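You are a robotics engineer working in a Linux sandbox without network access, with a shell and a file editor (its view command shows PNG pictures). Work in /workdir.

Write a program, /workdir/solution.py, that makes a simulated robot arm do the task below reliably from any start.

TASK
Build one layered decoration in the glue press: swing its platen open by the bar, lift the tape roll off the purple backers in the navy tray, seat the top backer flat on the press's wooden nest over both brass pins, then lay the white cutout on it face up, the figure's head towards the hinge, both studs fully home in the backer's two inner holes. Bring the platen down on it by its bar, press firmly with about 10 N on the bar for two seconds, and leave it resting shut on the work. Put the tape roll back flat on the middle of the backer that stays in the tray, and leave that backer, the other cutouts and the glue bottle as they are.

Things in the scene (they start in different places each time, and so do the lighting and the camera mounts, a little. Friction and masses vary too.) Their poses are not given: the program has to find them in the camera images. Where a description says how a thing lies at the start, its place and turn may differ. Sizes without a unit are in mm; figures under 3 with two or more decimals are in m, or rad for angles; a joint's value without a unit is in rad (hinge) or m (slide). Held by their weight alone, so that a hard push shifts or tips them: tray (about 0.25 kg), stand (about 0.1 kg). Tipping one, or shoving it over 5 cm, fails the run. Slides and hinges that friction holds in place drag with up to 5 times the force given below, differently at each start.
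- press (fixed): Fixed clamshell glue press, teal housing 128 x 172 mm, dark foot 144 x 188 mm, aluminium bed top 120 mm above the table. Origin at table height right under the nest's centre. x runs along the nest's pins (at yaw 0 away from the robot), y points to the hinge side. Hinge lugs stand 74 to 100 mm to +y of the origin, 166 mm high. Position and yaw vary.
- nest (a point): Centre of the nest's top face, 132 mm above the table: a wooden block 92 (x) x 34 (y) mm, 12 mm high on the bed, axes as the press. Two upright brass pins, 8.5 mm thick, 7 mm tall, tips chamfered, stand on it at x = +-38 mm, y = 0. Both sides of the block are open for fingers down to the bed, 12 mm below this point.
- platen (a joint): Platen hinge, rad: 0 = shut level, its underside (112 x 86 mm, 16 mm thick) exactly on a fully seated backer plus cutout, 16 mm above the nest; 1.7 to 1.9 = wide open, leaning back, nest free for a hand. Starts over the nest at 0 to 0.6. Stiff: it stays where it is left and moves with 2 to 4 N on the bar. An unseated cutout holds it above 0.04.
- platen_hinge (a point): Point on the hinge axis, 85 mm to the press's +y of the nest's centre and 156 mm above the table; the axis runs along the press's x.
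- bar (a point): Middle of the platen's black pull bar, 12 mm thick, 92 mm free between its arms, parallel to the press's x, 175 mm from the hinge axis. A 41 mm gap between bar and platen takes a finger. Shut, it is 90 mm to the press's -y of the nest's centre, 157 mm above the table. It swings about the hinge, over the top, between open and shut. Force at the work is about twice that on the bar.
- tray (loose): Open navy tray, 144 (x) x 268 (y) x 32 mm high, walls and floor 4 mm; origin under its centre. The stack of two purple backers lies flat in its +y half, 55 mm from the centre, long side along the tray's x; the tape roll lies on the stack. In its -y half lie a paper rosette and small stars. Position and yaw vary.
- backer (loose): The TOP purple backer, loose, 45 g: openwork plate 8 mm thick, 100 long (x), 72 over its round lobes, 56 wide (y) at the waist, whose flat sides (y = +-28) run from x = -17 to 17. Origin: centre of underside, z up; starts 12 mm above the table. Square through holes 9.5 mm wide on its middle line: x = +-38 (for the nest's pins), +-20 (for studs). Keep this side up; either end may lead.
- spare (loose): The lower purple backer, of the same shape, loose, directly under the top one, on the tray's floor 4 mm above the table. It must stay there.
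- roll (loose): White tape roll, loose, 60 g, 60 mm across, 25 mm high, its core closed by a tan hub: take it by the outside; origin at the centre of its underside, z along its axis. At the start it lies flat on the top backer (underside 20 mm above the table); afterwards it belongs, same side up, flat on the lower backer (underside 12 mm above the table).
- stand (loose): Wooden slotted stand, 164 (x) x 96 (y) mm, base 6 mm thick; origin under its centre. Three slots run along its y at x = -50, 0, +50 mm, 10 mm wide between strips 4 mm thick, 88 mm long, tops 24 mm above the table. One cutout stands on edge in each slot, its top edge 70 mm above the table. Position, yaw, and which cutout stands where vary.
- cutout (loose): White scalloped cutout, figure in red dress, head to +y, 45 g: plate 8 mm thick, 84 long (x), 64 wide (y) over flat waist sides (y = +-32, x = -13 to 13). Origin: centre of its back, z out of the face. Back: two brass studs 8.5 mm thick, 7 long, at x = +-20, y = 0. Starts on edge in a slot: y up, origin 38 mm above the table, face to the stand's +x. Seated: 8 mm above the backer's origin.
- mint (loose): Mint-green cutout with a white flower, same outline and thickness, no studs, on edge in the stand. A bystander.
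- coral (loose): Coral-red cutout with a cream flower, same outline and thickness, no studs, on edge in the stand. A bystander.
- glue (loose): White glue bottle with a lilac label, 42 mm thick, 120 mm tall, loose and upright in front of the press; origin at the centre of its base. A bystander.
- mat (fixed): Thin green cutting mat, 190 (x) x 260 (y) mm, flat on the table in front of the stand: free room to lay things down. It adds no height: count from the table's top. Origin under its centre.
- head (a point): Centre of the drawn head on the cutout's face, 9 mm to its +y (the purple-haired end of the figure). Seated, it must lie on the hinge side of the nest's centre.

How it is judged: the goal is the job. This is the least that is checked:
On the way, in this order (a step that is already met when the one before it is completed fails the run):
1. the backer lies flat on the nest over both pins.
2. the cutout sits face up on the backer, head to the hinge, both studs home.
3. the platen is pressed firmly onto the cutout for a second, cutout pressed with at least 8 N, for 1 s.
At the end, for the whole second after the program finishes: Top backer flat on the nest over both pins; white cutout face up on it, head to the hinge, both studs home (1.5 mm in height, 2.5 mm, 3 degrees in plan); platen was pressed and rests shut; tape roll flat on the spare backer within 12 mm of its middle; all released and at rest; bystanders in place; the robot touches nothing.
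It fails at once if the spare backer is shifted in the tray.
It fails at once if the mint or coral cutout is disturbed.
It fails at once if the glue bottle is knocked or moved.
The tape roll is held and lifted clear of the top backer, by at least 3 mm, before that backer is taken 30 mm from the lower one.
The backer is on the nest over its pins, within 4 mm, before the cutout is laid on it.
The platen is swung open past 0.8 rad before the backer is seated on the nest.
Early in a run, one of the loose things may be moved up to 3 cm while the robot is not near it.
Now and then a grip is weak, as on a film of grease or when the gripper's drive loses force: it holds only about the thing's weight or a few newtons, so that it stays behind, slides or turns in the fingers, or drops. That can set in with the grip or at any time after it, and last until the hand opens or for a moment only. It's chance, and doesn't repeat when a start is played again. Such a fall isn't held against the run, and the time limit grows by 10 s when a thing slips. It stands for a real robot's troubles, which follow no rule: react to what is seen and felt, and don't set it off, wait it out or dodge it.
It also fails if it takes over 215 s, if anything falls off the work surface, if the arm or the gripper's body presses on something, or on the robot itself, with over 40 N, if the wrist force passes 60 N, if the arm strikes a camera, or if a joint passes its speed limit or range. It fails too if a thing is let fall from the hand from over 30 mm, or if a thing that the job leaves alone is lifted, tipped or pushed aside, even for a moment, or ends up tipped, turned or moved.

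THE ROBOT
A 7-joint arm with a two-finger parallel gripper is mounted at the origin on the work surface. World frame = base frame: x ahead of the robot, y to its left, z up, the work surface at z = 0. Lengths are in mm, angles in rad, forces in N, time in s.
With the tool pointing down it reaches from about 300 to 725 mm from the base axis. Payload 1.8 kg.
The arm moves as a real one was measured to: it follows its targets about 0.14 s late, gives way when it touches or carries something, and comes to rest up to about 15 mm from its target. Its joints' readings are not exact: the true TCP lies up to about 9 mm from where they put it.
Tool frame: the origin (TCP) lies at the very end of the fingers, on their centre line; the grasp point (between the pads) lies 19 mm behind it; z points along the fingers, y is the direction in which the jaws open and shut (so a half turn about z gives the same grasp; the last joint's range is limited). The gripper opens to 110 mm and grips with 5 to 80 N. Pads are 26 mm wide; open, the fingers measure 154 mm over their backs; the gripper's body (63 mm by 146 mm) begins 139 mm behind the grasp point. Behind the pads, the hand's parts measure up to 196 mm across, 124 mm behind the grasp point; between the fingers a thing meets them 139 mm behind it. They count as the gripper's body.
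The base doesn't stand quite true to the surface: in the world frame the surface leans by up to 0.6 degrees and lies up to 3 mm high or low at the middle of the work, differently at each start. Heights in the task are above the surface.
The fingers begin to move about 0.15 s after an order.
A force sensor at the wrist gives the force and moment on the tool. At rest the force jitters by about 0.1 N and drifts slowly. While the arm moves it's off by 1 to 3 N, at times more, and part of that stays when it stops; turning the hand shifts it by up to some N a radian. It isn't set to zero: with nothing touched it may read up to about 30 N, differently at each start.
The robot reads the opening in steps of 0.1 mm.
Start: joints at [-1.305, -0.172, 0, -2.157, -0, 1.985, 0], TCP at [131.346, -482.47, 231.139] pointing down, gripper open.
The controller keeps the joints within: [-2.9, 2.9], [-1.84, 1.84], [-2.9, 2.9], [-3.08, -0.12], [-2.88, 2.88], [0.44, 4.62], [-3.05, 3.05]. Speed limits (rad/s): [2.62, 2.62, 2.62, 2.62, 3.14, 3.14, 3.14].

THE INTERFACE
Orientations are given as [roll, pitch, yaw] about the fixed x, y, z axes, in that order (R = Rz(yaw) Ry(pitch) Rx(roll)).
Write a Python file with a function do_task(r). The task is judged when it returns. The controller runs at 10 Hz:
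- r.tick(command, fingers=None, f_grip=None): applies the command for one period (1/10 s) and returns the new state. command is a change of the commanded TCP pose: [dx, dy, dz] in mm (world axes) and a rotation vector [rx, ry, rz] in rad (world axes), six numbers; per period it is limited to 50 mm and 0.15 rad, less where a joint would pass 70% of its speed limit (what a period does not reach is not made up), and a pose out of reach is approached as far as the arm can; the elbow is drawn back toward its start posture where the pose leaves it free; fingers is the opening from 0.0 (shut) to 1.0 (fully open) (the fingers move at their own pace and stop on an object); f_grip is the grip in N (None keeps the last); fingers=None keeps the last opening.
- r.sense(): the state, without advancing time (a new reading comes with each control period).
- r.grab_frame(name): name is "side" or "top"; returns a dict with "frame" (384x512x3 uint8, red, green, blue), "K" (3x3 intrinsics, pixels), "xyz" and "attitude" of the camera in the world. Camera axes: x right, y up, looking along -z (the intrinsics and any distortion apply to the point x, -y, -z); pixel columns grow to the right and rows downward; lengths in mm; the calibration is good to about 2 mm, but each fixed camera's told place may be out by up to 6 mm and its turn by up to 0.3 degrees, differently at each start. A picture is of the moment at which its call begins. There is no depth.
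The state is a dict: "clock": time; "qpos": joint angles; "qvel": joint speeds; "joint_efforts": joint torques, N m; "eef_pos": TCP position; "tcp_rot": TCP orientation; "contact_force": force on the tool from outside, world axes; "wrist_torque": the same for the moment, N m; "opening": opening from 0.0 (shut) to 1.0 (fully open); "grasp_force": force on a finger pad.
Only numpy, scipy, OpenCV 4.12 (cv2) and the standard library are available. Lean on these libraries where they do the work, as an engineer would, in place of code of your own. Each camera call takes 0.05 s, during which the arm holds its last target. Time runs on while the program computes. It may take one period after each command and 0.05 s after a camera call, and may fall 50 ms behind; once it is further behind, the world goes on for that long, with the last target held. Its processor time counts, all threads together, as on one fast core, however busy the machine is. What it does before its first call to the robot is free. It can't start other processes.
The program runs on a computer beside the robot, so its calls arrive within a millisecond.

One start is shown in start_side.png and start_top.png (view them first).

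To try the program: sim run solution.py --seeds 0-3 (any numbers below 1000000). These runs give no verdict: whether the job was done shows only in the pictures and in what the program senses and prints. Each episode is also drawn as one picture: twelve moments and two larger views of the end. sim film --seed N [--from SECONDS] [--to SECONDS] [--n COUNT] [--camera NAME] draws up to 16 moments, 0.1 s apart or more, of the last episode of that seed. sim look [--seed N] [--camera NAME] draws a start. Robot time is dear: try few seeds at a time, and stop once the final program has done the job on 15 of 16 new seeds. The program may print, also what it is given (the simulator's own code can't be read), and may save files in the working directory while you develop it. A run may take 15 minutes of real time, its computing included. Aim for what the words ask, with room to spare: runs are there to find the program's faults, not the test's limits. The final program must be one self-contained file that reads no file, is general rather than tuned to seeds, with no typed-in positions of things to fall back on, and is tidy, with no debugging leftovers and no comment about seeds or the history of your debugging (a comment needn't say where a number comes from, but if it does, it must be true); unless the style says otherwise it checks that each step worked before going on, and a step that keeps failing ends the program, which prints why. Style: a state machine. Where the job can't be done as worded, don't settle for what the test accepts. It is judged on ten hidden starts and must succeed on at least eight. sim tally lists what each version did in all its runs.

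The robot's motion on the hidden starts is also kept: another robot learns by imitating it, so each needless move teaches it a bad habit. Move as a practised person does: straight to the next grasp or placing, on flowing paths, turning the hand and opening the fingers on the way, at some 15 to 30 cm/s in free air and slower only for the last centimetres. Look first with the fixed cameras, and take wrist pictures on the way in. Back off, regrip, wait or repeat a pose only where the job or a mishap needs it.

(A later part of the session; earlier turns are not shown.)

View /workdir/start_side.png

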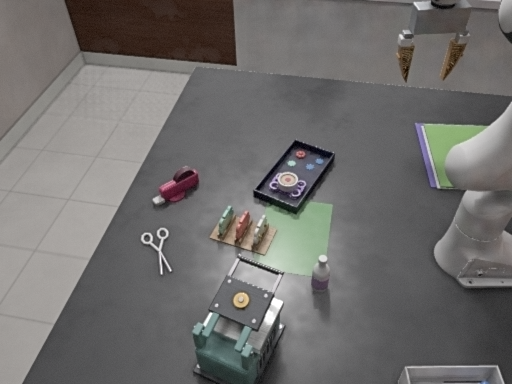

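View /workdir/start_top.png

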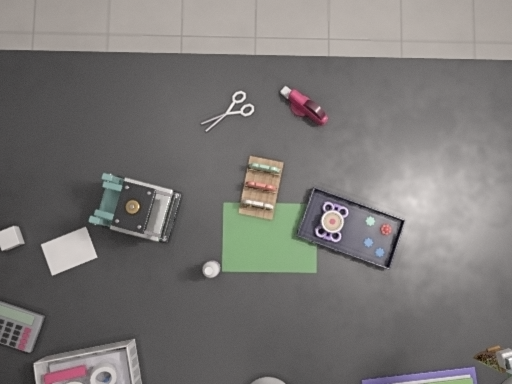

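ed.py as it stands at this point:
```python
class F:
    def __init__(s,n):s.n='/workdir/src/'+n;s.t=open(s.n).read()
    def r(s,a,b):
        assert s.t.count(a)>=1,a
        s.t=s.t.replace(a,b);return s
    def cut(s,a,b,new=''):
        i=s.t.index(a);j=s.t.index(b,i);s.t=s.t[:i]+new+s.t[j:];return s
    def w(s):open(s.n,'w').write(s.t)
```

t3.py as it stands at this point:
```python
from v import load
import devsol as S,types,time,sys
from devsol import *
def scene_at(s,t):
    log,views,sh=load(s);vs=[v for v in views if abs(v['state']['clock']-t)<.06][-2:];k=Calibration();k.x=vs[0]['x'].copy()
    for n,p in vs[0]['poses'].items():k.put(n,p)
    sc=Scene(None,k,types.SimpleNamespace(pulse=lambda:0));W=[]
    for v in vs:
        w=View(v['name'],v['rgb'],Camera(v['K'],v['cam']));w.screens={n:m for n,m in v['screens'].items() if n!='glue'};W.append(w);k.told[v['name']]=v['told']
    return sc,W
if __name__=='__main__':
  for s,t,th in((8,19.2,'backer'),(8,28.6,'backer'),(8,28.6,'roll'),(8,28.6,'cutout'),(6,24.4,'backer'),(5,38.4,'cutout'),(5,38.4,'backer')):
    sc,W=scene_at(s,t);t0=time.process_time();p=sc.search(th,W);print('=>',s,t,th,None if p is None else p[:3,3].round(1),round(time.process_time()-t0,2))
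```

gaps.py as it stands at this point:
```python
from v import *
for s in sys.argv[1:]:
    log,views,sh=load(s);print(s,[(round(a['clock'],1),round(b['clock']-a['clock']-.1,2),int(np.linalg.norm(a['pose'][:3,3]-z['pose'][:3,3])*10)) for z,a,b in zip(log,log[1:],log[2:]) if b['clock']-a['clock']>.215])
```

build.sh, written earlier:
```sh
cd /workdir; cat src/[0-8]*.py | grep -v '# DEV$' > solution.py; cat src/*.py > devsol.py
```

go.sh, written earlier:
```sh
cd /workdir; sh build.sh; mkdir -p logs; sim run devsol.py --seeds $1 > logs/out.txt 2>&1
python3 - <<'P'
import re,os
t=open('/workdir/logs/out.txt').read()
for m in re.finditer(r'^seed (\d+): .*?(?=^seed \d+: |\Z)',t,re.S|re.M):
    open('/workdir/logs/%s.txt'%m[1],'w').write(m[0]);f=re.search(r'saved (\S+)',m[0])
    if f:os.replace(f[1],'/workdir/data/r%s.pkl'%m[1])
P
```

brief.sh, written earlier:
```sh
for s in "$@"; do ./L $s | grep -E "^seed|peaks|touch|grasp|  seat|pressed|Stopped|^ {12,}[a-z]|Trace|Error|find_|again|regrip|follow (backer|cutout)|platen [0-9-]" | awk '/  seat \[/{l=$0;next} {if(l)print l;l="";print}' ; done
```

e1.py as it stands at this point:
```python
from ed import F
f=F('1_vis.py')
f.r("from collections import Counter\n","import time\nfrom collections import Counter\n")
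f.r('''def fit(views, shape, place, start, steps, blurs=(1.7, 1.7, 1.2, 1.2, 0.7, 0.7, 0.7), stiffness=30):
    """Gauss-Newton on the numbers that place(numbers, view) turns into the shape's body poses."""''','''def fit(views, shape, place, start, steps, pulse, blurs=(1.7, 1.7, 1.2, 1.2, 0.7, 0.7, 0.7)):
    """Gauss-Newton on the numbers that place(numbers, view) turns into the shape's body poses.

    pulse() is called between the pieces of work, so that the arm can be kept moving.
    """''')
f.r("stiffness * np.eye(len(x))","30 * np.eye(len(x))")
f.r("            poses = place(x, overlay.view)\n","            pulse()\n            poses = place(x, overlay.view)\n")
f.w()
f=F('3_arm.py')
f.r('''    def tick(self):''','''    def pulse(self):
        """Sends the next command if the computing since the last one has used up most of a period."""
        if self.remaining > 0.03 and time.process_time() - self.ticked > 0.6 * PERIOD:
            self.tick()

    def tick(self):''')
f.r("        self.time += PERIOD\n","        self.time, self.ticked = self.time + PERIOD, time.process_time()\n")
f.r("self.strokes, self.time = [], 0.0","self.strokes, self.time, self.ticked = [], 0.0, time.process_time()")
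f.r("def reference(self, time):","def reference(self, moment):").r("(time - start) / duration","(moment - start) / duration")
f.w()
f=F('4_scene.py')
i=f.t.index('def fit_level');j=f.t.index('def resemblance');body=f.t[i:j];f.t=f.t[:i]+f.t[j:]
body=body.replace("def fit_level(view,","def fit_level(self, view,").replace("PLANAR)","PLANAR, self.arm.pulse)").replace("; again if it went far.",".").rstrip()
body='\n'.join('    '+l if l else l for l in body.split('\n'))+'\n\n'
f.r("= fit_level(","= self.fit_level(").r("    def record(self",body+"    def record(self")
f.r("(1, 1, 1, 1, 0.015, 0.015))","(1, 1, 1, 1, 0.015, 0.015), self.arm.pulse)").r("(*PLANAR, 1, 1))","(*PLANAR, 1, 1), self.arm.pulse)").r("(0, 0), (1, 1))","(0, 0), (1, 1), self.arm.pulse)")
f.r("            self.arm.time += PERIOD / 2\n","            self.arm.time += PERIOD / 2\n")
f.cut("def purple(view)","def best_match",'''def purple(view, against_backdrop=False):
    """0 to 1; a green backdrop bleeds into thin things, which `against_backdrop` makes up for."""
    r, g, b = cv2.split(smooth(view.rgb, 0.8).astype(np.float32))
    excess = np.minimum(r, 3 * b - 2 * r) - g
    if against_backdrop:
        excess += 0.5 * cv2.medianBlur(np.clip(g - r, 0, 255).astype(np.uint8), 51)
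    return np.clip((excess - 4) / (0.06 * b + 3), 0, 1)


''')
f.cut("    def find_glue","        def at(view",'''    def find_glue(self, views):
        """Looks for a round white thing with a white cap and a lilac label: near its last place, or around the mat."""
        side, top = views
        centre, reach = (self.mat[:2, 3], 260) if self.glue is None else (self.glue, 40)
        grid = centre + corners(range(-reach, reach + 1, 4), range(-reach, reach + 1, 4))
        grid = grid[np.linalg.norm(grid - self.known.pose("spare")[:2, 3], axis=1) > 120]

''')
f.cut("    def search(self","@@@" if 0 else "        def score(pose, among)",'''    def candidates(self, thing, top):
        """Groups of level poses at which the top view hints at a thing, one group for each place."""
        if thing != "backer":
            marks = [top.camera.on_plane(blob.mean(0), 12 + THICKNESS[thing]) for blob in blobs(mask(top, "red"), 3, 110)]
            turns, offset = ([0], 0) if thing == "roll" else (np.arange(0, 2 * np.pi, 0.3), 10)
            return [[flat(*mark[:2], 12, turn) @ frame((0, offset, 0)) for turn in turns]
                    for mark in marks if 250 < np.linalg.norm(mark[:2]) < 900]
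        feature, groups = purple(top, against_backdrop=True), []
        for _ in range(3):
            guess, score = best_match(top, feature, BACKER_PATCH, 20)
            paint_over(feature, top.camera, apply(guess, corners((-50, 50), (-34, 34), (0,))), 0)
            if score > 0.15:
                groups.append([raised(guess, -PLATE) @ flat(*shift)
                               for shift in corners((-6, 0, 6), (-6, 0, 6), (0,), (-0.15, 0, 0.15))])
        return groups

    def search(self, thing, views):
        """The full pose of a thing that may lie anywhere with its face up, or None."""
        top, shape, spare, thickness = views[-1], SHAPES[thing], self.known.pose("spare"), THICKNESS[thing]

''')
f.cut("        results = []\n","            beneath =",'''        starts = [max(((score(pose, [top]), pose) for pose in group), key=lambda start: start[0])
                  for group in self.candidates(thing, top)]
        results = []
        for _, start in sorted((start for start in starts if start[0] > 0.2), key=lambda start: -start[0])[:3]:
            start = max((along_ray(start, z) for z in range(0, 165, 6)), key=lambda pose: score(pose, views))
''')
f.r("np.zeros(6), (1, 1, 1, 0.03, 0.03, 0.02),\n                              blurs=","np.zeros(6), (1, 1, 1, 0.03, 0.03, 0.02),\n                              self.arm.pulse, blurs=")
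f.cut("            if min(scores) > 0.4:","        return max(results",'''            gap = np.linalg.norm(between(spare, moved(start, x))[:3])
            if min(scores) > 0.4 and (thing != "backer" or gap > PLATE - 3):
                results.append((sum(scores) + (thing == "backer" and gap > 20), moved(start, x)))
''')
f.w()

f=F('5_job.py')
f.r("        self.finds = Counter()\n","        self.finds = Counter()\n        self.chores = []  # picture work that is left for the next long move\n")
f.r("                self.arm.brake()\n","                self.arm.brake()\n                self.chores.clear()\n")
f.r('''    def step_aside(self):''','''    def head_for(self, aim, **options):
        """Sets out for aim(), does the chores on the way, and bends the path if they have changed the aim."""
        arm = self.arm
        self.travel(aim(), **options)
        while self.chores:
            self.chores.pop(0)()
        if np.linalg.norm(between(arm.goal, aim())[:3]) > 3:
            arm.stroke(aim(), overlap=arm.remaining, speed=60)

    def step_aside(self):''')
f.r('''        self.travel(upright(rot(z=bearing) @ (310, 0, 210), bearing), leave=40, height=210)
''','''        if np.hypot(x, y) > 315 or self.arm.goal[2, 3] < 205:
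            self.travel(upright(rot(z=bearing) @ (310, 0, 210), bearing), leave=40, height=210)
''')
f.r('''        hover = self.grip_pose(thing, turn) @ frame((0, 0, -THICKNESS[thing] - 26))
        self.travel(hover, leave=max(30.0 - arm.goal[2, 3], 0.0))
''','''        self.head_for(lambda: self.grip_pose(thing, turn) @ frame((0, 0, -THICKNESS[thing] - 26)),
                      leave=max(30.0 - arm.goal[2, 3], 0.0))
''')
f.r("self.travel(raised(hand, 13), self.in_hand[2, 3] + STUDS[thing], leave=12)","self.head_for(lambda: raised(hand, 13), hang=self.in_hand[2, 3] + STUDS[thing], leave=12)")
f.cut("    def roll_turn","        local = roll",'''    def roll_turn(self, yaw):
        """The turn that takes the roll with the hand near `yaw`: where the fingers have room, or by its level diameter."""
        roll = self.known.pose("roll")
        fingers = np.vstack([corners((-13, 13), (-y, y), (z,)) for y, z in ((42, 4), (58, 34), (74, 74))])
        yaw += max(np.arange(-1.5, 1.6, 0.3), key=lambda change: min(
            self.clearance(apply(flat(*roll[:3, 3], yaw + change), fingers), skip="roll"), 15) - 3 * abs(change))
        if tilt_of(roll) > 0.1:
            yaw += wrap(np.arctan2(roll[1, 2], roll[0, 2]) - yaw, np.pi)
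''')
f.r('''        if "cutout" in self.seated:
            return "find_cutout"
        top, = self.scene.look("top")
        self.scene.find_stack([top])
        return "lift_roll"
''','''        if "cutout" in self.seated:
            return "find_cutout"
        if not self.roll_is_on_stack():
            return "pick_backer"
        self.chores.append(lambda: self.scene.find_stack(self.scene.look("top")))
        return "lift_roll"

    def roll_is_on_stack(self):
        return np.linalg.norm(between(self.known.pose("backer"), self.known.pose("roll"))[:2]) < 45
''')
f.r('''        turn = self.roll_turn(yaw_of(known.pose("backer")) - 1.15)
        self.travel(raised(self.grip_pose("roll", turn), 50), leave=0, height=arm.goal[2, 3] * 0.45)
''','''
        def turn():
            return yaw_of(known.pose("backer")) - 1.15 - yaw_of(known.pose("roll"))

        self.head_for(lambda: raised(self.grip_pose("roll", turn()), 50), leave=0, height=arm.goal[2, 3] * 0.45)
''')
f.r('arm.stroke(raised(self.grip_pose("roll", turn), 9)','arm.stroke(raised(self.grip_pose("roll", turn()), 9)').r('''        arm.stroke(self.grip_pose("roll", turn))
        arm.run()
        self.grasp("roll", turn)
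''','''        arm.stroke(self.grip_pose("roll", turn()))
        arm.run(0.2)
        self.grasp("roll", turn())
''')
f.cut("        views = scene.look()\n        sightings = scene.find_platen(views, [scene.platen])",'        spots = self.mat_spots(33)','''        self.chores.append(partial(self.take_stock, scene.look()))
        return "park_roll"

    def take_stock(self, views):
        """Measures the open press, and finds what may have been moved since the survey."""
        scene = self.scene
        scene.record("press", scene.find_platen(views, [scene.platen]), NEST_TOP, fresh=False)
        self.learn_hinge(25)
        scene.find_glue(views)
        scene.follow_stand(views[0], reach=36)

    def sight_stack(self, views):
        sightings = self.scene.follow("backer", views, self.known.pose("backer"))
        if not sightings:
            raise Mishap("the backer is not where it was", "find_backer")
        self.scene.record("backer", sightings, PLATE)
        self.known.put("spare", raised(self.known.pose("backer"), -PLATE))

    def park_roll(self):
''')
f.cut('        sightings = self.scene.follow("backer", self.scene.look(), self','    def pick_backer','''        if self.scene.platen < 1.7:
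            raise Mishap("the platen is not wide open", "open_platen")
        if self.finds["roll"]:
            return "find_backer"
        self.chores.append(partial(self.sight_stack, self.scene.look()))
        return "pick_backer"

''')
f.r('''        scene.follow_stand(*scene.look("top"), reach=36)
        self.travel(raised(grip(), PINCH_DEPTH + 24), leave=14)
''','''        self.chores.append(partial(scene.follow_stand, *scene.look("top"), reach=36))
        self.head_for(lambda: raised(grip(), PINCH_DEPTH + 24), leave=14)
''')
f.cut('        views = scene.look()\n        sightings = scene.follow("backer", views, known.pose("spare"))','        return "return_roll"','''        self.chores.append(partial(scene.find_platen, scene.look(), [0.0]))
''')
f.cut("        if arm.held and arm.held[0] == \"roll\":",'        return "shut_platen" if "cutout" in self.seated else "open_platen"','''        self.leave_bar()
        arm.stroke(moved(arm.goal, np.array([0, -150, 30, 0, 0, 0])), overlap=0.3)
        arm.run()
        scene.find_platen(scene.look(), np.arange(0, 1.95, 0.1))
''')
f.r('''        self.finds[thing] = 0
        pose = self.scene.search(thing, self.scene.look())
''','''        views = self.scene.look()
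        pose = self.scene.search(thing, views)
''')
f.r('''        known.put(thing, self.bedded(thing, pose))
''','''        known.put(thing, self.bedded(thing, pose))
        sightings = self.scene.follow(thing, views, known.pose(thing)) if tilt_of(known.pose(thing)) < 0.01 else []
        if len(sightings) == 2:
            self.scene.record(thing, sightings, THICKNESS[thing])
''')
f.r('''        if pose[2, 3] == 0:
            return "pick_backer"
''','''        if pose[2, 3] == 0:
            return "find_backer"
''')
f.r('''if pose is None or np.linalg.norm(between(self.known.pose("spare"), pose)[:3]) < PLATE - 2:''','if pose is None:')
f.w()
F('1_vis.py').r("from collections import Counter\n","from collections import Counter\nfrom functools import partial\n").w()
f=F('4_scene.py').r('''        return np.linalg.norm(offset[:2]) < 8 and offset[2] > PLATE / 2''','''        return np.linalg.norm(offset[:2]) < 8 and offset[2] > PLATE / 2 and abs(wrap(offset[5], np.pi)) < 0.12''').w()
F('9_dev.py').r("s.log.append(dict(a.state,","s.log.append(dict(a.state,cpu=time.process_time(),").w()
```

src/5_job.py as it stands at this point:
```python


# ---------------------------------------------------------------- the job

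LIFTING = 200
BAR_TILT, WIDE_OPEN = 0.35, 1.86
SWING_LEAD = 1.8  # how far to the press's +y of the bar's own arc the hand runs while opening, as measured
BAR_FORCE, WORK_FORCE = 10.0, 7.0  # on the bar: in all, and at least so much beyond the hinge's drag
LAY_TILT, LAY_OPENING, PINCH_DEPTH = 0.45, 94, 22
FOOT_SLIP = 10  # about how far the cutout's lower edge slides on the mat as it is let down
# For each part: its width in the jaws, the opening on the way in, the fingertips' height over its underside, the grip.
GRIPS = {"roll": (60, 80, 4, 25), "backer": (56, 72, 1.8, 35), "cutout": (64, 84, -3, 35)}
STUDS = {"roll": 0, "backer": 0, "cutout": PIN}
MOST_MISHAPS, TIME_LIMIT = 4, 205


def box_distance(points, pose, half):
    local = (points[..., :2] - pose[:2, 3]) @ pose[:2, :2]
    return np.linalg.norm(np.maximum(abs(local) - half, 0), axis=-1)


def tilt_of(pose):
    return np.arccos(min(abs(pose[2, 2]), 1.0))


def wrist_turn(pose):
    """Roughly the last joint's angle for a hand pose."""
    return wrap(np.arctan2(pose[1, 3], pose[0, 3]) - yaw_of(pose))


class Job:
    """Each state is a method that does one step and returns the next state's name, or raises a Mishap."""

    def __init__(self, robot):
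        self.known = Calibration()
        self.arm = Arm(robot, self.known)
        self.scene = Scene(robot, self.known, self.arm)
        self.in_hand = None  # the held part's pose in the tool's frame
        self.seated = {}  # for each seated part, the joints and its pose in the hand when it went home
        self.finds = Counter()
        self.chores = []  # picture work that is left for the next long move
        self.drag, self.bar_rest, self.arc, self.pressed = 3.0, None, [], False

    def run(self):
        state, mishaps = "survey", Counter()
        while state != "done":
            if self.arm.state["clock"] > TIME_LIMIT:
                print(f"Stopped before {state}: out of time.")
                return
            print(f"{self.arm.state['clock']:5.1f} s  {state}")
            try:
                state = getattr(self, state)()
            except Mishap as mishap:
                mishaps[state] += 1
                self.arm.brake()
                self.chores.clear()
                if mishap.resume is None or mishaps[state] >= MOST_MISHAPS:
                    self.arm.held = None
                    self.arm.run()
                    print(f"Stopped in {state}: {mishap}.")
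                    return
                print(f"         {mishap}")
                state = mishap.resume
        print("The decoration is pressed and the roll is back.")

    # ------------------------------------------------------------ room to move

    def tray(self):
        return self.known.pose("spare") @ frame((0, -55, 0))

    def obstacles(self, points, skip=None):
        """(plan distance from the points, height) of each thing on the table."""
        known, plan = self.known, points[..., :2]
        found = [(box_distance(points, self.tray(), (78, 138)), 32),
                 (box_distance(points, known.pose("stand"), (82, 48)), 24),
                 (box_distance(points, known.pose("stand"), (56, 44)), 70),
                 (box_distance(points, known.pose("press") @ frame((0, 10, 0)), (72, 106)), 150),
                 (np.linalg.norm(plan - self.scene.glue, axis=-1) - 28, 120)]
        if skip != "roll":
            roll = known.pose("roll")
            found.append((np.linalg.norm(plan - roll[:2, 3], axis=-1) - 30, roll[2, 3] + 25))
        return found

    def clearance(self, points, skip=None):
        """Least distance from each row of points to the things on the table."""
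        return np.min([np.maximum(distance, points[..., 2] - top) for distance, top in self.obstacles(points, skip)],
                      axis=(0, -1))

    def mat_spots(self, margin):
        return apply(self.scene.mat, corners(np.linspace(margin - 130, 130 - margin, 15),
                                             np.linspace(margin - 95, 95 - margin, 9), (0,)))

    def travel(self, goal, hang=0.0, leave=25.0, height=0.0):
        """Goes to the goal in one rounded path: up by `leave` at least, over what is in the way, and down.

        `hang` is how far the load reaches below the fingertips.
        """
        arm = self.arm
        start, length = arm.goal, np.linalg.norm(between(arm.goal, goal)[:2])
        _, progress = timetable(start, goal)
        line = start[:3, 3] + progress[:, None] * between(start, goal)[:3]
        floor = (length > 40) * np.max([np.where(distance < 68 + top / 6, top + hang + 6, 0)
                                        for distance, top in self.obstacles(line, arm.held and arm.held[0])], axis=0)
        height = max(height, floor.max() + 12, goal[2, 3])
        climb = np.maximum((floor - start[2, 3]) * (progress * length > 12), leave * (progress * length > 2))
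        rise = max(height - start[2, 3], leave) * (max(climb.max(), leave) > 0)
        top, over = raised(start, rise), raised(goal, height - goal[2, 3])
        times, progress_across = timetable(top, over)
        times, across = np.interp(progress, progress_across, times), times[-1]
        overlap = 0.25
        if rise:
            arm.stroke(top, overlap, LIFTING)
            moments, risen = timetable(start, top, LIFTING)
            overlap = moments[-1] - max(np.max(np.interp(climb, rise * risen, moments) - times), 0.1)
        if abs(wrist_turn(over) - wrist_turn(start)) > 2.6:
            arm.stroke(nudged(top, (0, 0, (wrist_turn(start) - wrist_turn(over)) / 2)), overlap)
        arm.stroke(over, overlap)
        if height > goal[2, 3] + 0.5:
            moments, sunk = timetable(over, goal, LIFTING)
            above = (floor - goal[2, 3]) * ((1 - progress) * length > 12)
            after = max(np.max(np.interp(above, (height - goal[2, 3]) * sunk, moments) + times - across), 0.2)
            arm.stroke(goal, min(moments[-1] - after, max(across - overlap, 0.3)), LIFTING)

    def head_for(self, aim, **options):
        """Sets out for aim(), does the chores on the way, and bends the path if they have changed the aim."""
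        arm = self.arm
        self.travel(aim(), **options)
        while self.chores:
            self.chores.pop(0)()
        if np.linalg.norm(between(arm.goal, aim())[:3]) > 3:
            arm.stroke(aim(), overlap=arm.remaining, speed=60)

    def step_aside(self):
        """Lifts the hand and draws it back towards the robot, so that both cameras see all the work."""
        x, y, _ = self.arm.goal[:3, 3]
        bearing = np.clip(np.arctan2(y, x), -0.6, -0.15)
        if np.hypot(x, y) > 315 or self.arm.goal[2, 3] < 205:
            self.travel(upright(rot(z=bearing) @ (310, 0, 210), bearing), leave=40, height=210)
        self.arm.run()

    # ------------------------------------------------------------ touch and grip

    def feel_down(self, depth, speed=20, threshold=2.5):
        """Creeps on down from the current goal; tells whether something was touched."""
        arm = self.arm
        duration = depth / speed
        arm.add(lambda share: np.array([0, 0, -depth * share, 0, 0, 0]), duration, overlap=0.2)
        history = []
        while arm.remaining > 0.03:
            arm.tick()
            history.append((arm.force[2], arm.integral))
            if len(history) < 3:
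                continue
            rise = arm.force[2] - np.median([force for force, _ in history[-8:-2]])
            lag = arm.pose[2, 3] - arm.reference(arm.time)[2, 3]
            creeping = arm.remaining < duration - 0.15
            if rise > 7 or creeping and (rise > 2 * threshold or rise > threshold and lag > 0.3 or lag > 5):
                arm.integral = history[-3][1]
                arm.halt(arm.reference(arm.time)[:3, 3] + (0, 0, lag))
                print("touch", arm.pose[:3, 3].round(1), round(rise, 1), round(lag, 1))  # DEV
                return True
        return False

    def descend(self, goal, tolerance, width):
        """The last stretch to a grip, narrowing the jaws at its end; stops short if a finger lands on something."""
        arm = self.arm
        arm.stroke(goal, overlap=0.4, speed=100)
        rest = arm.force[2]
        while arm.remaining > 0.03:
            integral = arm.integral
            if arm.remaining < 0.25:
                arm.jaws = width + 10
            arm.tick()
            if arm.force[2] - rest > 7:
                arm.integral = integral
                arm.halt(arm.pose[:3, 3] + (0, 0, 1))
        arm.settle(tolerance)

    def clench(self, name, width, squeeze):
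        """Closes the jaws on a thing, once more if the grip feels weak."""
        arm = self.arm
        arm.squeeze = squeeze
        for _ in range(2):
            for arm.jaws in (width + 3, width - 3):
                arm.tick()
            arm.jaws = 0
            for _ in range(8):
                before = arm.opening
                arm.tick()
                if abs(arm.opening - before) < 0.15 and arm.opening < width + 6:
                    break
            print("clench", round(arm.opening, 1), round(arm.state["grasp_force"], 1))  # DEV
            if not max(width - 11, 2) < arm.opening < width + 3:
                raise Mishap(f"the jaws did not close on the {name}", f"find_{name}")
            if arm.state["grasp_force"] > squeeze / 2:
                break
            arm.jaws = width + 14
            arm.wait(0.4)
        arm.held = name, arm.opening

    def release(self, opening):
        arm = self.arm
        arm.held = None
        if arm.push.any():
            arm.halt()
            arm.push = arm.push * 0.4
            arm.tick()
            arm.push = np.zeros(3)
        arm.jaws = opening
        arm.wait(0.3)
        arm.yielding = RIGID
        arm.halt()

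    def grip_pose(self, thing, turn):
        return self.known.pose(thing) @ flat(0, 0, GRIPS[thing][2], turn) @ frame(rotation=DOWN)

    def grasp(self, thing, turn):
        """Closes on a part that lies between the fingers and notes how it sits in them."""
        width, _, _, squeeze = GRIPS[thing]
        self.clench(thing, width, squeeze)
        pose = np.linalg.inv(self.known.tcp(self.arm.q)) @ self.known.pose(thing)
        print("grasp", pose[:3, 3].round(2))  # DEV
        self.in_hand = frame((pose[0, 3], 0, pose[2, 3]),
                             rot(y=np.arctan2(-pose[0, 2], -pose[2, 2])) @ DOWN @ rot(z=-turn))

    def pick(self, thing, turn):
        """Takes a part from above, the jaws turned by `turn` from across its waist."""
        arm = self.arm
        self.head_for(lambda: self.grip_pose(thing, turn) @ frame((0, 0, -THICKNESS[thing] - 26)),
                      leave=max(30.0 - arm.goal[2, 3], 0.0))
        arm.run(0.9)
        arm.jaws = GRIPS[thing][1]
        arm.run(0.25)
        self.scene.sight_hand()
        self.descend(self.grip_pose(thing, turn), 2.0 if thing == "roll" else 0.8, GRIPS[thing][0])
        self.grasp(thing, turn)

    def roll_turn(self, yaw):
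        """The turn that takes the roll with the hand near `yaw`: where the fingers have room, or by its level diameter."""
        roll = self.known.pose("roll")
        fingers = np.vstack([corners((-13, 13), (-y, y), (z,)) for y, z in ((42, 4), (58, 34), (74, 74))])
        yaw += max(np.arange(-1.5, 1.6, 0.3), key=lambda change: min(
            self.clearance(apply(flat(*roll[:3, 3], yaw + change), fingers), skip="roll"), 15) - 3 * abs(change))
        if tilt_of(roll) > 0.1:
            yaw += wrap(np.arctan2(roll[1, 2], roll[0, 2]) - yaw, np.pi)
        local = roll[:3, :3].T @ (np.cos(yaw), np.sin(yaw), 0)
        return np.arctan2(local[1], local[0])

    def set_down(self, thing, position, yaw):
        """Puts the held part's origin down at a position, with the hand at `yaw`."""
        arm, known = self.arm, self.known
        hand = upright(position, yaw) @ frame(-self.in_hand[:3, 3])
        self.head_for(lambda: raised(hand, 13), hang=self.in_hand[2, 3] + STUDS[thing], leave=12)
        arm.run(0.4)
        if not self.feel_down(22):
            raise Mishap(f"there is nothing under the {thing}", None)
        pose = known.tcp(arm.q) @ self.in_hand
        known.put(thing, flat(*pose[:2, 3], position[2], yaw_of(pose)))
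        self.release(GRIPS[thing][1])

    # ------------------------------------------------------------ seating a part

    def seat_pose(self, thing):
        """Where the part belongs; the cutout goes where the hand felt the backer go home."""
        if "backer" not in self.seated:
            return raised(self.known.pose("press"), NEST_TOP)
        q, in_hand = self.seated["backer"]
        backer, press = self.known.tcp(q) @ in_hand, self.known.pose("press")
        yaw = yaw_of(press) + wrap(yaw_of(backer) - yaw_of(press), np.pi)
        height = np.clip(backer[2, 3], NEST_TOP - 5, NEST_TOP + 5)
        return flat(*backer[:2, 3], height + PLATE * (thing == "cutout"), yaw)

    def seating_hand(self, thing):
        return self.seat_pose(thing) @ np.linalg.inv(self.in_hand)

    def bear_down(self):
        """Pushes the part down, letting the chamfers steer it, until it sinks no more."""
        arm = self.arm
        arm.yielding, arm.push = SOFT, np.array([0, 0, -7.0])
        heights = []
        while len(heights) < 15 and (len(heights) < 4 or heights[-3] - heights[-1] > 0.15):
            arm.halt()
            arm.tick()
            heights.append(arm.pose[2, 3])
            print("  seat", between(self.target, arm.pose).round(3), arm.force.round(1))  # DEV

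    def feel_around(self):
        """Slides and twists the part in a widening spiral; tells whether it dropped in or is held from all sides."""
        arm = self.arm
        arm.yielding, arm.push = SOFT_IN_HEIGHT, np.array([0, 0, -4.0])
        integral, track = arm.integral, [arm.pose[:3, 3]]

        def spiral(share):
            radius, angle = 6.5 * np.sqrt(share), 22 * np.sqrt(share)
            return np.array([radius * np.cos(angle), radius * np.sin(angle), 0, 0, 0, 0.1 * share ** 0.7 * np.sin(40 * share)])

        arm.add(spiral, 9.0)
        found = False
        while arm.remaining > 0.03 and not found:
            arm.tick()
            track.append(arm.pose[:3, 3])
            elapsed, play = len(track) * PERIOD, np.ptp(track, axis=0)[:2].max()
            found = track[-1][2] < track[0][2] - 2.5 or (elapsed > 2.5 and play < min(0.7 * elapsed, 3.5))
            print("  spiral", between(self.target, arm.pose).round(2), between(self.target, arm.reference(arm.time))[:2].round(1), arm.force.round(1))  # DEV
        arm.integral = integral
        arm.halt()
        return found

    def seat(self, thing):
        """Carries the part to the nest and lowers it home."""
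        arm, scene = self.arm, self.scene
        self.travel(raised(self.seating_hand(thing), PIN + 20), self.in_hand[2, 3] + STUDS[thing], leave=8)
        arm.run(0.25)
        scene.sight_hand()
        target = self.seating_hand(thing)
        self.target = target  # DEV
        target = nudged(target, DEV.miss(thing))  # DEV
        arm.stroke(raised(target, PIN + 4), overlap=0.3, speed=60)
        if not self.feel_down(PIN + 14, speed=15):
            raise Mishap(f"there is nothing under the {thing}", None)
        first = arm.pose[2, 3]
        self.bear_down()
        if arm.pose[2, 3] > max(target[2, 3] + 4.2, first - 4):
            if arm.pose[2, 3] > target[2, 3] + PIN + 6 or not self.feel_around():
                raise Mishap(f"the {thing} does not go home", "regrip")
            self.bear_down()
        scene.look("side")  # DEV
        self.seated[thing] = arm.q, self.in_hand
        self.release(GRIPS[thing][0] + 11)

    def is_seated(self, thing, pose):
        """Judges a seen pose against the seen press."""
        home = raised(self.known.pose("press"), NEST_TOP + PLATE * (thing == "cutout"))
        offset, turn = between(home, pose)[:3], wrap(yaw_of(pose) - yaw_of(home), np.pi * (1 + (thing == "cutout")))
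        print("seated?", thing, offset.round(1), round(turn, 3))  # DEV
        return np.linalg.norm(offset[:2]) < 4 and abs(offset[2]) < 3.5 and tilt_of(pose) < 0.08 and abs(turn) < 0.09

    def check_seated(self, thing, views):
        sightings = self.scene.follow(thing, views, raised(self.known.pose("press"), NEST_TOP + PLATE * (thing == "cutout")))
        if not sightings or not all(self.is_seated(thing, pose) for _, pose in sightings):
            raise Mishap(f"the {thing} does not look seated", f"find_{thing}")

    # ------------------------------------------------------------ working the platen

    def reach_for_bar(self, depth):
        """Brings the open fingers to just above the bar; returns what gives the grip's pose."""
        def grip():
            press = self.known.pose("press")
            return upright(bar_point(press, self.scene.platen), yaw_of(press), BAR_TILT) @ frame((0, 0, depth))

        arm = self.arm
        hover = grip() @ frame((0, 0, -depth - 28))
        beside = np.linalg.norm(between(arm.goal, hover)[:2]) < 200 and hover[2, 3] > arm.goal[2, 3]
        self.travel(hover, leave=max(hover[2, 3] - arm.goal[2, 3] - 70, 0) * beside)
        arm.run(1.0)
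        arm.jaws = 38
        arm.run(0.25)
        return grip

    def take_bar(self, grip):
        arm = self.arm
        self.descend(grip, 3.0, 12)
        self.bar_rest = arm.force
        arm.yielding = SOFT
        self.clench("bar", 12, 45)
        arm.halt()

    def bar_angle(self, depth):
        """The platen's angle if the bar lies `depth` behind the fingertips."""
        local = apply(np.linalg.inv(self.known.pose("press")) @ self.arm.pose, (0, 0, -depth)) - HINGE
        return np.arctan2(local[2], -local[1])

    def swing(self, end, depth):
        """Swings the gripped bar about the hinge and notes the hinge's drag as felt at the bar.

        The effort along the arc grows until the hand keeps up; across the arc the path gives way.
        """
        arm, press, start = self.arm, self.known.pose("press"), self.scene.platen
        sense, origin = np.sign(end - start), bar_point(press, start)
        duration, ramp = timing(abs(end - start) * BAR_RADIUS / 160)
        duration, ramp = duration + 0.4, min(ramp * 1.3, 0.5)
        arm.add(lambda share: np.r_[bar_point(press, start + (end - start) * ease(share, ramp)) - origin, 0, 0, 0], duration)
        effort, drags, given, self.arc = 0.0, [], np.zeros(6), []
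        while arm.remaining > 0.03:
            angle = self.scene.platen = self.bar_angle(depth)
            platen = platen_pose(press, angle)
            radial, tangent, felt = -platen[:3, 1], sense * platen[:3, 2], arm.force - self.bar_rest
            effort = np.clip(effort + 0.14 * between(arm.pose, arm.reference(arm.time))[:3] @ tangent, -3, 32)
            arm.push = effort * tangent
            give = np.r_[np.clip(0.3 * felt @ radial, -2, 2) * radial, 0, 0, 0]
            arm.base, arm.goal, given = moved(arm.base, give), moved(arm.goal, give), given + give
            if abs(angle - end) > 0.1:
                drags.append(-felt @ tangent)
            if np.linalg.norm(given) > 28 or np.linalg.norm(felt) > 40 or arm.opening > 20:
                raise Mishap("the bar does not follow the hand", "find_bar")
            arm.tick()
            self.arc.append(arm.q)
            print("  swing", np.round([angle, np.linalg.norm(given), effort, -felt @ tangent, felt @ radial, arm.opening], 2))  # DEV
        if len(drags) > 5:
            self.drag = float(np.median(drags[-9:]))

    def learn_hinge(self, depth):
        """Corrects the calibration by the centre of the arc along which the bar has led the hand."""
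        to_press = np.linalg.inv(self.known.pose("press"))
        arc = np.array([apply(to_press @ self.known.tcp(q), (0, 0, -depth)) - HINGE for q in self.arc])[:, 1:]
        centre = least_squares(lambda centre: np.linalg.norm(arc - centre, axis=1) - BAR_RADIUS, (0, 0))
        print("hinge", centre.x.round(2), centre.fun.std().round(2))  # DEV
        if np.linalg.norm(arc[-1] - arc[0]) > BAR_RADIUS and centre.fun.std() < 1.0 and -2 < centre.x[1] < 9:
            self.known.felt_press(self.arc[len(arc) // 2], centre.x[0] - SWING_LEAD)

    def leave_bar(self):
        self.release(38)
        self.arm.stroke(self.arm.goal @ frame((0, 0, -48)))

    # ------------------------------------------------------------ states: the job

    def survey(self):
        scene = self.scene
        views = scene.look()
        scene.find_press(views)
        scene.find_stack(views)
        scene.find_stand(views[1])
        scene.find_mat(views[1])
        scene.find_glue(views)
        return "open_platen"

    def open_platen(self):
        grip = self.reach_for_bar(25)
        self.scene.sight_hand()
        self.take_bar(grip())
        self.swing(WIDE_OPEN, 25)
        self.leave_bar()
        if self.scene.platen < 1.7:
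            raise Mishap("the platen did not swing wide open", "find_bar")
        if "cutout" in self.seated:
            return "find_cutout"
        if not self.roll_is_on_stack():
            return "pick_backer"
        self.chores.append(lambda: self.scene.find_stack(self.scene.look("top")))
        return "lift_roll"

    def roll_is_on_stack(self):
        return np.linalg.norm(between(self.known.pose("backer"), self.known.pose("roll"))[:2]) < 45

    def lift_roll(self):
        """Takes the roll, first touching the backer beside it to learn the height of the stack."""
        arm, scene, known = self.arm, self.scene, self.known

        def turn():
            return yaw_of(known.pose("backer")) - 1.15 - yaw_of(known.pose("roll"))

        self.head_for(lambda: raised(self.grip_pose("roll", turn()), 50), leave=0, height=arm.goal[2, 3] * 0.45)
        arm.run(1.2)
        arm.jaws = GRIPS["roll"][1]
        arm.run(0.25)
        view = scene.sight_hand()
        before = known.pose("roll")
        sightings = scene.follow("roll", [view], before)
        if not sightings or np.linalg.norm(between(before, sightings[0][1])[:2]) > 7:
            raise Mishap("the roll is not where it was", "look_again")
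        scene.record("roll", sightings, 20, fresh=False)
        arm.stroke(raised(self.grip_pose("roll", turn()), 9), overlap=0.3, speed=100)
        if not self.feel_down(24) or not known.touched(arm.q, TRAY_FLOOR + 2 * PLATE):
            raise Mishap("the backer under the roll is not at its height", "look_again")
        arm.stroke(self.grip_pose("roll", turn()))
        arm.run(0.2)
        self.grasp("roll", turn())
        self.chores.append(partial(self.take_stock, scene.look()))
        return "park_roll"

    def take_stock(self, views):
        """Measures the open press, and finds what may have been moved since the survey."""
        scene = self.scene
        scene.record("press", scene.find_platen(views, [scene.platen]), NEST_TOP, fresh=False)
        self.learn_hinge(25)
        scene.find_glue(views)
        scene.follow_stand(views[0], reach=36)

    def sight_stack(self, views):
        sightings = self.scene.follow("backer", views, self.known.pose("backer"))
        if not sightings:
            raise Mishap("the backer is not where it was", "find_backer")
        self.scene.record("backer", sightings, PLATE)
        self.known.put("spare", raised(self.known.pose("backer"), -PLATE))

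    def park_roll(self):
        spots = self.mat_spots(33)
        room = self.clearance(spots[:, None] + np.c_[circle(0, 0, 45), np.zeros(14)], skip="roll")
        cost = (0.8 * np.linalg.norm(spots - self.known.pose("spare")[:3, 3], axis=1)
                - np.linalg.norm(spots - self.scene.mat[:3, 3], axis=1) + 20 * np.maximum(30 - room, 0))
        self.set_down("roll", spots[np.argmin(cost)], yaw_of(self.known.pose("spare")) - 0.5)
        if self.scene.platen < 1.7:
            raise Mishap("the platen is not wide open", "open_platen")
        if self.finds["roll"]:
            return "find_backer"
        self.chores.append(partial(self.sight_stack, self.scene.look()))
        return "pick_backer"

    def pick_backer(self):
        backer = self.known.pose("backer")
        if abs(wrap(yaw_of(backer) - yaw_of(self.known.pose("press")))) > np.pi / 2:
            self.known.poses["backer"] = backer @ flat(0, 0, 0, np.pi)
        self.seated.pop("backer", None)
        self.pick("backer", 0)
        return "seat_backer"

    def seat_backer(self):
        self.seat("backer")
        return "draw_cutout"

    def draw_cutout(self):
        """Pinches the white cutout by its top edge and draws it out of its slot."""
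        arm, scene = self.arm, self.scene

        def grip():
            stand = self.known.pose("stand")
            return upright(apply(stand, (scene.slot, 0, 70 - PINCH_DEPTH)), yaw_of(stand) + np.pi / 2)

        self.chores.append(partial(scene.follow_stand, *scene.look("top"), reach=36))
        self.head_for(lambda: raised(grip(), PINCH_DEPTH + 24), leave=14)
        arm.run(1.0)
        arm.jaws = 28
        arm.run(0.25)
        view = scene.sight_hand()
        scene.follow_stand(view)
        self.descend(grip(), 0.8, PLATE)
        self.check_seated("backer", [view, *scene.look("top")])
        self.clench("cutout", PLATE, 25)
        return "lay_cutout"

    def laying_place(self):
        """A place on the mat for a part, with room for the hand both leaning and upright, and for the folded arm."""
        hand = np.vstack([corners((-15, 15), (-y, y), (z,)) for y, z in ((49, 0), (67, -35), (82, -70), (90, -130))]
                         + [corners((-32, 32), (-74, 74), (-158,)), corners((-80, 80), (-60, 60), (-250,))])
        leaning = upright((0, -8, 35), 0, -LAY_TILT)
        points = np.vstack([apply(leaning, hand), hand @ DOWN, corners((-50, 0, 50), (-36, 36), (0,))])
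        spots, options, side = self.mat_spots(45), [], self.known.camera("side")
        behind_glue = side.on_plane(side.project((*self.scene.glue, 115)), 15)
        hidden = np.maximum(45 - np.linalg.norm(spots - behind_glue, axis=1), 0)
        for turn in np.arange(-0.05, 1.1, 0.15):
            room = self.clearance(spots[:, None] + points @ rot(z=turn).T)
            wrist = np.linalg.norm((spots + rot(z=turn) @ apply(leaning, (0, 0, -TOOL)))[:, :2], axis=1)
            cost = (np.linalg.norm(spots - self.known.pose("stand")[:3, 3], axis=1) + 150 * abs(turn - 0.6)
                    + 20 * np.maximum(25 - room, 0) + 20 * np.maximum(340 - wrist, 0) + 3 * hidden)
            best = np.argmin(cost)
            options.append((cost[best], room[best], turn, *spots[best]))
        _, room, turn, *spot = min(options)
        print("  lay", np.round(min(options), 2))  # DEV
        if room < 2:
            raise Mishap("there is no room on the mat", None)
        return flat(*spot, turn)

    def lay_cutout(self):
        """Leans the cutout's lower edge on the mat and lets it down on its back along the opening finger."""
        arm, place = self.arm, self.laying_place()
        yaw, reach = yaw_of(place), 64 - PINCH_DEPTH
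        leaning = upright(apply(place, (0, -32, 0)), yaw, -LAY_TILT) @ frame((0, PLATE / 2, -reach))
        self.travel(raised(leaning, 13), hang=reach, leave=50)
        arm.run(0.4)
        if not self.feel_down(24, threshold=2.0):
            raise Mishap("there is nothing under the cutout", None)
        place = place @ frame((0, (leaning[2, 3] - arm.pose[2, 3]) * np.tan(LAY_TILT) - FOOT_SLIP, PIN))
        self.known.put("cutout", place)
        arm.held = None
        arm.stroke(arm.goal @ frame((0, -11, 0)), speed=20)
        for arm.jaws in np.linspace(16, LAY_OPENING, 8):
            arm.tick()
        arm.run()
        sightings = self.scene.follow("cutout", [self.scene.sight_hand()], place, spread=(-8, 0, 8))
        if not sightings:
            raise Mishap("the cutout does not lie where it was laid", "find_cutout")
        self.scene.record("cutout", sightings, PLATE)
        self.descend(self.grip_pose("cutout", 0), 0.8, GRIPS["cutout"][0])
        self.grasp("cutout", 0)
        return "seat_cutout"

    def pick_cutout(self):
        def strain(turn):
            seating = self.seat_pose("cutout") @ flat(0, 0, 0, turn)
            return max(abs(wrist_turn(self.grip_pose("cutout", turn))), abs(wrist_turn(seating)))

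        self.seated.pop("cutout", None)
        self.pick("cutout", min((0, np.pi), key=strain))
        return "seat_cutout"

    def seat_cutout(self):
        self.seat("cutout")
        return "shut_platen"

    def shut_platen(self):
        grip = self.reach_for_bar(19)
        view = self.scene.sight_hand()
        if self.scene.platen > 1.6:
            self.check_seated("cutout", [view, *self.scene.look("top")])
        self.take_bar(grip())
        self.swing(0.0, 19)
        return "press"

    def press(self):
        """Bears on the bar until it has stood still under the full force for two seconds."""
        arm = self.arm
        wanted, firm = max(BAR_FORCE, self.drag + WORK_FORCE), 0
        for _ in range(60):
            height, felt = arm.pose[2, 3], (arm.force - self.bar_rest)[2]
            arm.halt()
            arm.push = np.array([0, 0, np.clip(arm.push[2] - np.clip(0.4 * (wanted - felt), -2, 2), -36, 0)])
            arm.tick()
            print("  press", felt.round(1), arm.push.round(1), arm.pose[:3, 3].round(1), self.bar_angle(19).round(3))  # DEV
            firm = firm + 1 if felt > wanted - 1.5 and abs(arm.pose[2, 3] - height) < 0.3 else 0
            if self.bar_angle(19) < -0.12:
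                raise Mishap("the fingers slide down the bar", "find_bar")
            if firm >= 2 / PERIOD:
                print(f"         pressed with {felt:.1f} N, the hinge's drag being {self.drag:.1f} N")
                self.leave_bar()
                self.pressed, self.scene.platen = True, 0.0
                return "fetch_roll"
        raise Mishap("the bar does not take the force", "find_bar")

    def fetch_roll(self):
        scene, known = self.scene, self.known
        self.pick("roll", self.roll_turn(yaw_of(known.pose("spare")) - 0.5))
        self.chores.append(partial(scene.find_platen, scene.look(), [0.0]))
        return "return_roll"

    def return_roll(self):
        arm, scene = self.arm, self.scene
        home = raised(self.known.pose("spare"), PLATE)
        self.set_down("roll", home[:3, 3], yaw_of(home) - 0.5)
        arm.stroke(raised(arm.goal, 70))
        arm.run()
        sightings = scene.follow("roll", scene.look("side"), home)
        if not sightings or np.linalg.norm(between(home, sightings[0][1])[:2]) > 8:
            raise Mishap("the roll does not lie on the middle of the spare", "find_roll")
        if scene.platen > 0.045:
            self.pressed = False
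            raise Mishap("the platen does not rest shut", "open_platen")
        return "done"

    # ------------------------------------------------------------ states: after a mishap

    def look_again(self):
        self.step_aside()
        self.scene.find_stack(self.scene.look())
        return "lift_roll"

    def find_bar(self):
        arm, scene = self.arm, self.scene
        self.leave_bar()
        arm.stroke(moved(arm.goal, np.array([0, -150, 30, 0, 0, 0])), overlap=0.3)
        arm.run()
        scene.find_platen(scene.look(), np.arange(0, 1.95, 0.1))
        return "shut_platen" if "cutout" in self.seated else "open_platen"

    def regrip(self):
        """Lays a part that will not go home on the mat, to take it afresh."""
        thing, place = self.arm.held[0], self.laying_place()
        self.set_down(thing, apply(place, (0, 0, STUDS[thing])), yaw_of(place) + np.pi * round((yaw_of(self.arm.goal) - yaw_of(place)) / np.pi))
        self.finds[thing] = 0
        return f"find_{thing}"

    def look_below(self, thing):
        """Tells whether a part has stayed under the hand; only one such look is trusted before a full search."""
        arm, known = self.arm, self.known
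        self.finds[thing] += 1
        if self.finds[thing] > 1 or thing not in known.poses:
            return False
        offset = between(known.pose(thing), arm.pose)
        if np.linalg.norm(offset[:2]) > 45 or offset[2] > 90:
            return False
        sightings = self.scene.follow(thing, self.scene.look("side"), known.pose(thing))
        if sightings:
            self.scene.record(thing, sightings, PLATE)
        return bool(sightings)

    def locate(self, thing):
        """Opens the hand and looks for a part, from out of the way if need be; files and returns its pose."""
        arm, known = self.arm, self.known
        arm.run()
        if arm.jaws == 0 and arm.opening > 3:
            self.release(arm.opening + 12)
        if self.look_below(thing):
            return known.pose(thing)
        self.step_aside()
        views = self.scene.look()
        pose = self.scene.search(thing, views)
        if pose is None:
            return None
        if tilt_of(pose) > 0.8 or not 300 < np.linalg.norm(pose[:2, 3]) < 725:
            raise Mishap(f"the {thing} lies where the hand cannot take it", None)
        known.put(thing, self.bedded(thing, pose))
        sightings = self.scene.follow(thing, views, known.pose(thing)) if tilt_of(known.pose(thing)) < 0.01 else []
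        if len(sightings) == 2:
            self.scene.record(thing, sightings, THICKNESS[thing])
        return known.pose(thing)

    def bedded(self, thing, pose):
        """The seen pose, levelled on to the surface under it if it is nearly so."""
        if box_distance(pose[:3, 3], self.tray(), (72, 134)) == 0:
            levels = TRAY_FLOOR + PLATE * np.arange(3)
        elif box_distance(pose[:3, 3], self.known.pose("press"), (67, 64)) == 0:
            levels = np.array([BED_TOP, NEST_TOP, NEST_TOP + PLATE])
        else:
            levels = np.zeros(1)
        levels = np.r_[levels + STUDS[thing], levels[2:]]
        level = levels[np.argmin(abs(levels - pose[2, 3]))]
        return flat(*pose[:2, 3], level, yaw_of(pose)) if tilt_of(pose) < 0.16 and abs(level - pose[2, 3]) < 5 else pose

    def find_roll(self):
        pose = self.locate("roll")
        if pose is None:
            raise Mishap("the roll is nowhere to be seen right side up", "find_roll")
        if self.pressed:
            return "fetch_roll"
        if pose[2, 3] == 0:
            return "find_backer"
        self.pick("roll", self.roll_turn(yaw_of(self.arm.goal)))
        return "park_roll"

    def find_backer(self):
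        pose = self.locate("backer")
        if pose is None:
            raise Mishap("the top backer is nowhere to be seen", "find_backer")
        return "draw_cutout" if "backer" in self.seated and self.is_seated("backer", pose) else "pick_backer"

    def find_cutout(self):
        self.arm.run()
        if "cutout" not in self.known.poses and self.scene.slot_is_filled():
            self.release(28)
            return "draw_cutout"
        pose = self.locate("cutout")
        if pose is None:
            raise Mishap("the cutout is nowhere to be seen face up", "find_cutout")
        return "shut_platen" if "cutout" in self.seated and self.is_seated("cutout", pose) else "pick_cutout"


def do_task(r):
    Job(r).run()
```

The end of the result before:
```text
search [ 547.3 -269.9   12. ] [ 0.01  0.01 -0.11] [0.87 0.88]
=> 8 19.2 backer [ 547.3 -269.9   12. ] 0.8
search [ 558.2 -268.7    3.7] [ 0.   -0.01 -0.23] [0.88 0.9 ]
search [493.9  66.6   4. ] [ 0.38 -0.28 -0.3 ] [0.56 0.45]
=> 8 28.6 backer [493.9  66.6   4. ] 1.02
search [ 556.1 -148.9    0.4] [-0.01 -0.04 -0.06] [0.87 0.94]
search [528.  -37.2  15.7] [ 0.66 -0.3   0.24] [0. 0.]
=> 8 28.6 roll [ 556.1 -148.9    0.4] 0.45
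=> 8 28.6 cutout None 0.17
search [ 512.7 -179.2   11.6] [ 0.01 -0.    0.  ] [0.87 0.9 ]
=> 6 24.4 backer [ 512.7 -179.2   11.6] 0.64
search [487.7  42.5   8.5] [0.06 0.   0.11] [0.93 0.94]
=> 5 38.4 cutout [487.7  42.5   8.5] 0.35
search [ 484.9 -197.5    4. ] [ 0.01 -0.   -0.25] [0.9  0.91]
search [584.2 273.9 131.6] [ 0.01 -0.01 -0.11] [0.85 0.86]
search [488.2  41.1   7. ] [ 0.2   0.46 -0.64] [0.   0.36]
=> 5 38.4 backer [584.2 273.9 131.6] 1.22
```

```bash
cd /workdir && cat > e1.py <<'E'
from ed import F
f=F('4_scene.py')
f.cut("                groups.append([raised","        return groups","                groups.append([raised(guess, -PLATE) @ flat(0, 0, 0, turn) for turn in HALF_TURN])\n")
f.cut("        starts = [max(((score","            beneath =",'''        def best(poses, among):
            return max(poses, key=lambda pose: score(pose, among))

        starts = []
        for group in self.candidates(thing, top):
            start = best(group, [top])
            if score(start, [top]) > 0.15:
                start = best([start @ flat(*shift, 0, 0) for shift in corners((-6, 0, 6), (-6, 0, 6))], [top])
                starts.append(self.fit_level(top, shape, start)[0])
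        results = []
        for start in sorted(starts, key=lambda pose: -score(pose, [top]))[:3]:
            start = best([along_ray(start, z) for z in range(0, 165, 6)], views)
''').w()
f=F('5_job.py')
f.cut("        beside = np","        arm.run(1.0)\n        arm.jaws = 38","        self.travel(hover, leave=max(hover[2, 3] - arm.goal[2, 3] - 70, 0))\n").w()
E
python3 e1.py; sh build.sh; cat >> t3.py <<'E'
  sc,W=scene_at(8,19.2);sc.follow('backer',W,sc.known.pose('backer'))
E
python3 t3.py
```

```text
search [ 547.2 -269.9   12.1] [ 0.01  0.01 -0.11] [0.86 0.88]
=> 8 19.2 backer [ 547.2 -269.9   12.1] 0.74
search [ 558.3 -268.9    3.3] [ 0.   -0.01 -0.23] [0.88 0.9 ]
search [491.3  65.5  -0.5] [ 0.01  0.01 -0.79] [0.83 0.8 ]
=> 8 28.6 backer [491.3  65.5  -0.5] 0.99
search [ 556.3 -148.5    0.5] [ 0.01 -0.04 -0.2 ] [0.87 0.93]
search [527.5 -50.6   4.4] [ 0.69 -0.47  0.79] [0.   0.66]
=> 8 28.6 roll [ 556.3 -148.5    0.5] 0.36
=> 8 28.6 cutout None 0.14
search [ 512.7 -179.2   11.7] [ 0.01 -0.01  0.  ] [0.87 0.9 ]
=> 6 24.4 backer [ 512.7 -179.2   11.7] 0.8
search [487.8  42.    6.7] [-0.02 -0.    0.11] [0.93 0.94]
=> 5 38.4 cutout [487.8  42.    6.7] 0.39
search [ 484.9 -197.5    3.9] [ 0.01  0.   -0.25] [0.9  0.91]
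search [584.2 273.9 131.6] [ 0.   -0.01 -0.11] [0.84 0.86]
search [491.9  38.6   4.8] [ 0.03  0.37 -0.08] [0.   0.58]
=> 5 38.4 backer [584.2 273.9 131.6] 1.29
follow backer side [-9.01  0.8   0.    0.    0.    0.15] 0.82 1.0
follow backer top [-0.14  0.15  0.    0.    0.    0.  ] 0.84 1.0
```

```bash
cd /workdir && cat > e1.py <<'E'
from ed import F
f=F('5_job.py')
f.r('''        if self.finds["roll"]:
            return "find_backer"
''','')
f.r('''        self.known.put("spare", raised(self.known.pose("backer"), -PLATE))

    def park''','''        if self.scene.on_spare(self.known.pose("backer")):
            self.known.put("spare", raised(self.known.pose("backer"), -PLATE))

    def park''')
f.r('''            return "find_backer"
        self.pick("roll"''','''            self.chores.append(partial(self.sight_stack, self.scene.look()))
            return "pick_backer"
        self.pick("roll"''').w()
E
python3 e1.py; sh go.sh 8; sh brief.sh 8; python3 gaps.py 8
```

```text
seed 8: ran (57.17 s, 2.87 s of it while the program computed)
  peaks (forces smoothed over 0.04 s; joint_speed as a share of its limit): {'wrist_N': 9.79, 'joint_speed': 0.7}
      0.0 s  survey
    platen 0.158 [((0.95), (1.0)), ((0.97), (1.0))]
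      0.0 s  open_platen
    clench 8.4 45.0
      8.8 s  lift_roll
    touch [ 557.5 -273.2   22.7] 6.4 1.7
    clench 57.2 25.0
    grasp [0.06 0.22 4.43]
     14.7 s  park_roll
    platen 1.864 [((0.97), (1.0)), ((0.95), (1.0))]
    hinge [3.17 2.16] 0.41
    INJECT park_roll 7
             the roll slipped out of the fingers
     15.9 s  find_roll
    search [ 519.6 -126.2    0.4] [-0.   -0.01 -0.42] [0.79 0.92]
    search [527.7 -47.    5.5] [ 0.8  -0.53  0.79] [0.   0.69]
     17.9 s  pick_backer
    follow backer side [ 0.34 -0.68  0.    0.    0.    0.  ] 0.87 1.0
    follow backer top [ 0.22  0.18  0.    0.    0.   -0.  ] 0.89 1.0
    clench 53.0 35.0
    grasp [0.08 0.26 2.04]
     21.8 s  seat_backer
    INJECT seat_backer 22
             the backer slipped out of the fingers
     24.4 s  find_backer
    search [ 559.1 -271.     2.8] [ 0.01 -0.01 -0.25] [0.87 0.9 ]
    search [494.8 214.7 119.5] [-0.01 -0.    0.14] [0.86 0.83]
    follow backer side [-0.03  0.32  0.    0.    0.   -0.  ] 0.87 1.0
    follow backer top [-0.19 -0.41  0.    0.    0.    0.01] 0.83 1.0
     27.0 s  pick_backer
    clench 53.1 35.2
    grasp [0.26 2.38 1.94]
     32.3 s  seat_backer
    touch [485.1 273.  133.7] 3.7 0.6
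      seat [ 0.748 -0.906 -0.32   0.001 -0.001  0.001] [ 0.7  0.6 10.5]
     35.6 s  draw_cutout
    follow backer side [-0.18  0.39  0.    0.    0.   -0.  ] 0.92 0.57
    follow backer top [-0.54  0.53  0.    0.    0.    0.  ] 0.84 1.0
    seated? backer [-0.2  0.4  0. ] -0.001
    seated? backer [-0.7  0.9  0. ] 0.002
    clench 0.5 0.0
             the jaws did not close on the cutout
     41.2 s  find_cutout
             the cutout is nowhere to be seen face up
     44.5 s  find_cutout
    search [ 518.2 -126.5   11.1] [ 0.58 -0.12 -2.15] [0.   0.62]
             the cutout is nowhere to be seen face up
     48.0 s  find_cutout
             the cutout is nowhere to be seen face up
     52.0 s  find_cutout
    Stopped in find_cutout: the cutout is nowhere to be seen face up.
seed 8 drawn, picture: /workdir/pics/film_26_8.png
8 [(17.9, 0.51, 9), (27.0, 1.32, 12), (44.5, 0.27, 47), (48.0, 0.59, 218), (52.0, 0.23, 406), (55.3, 0.24, 142)]
```

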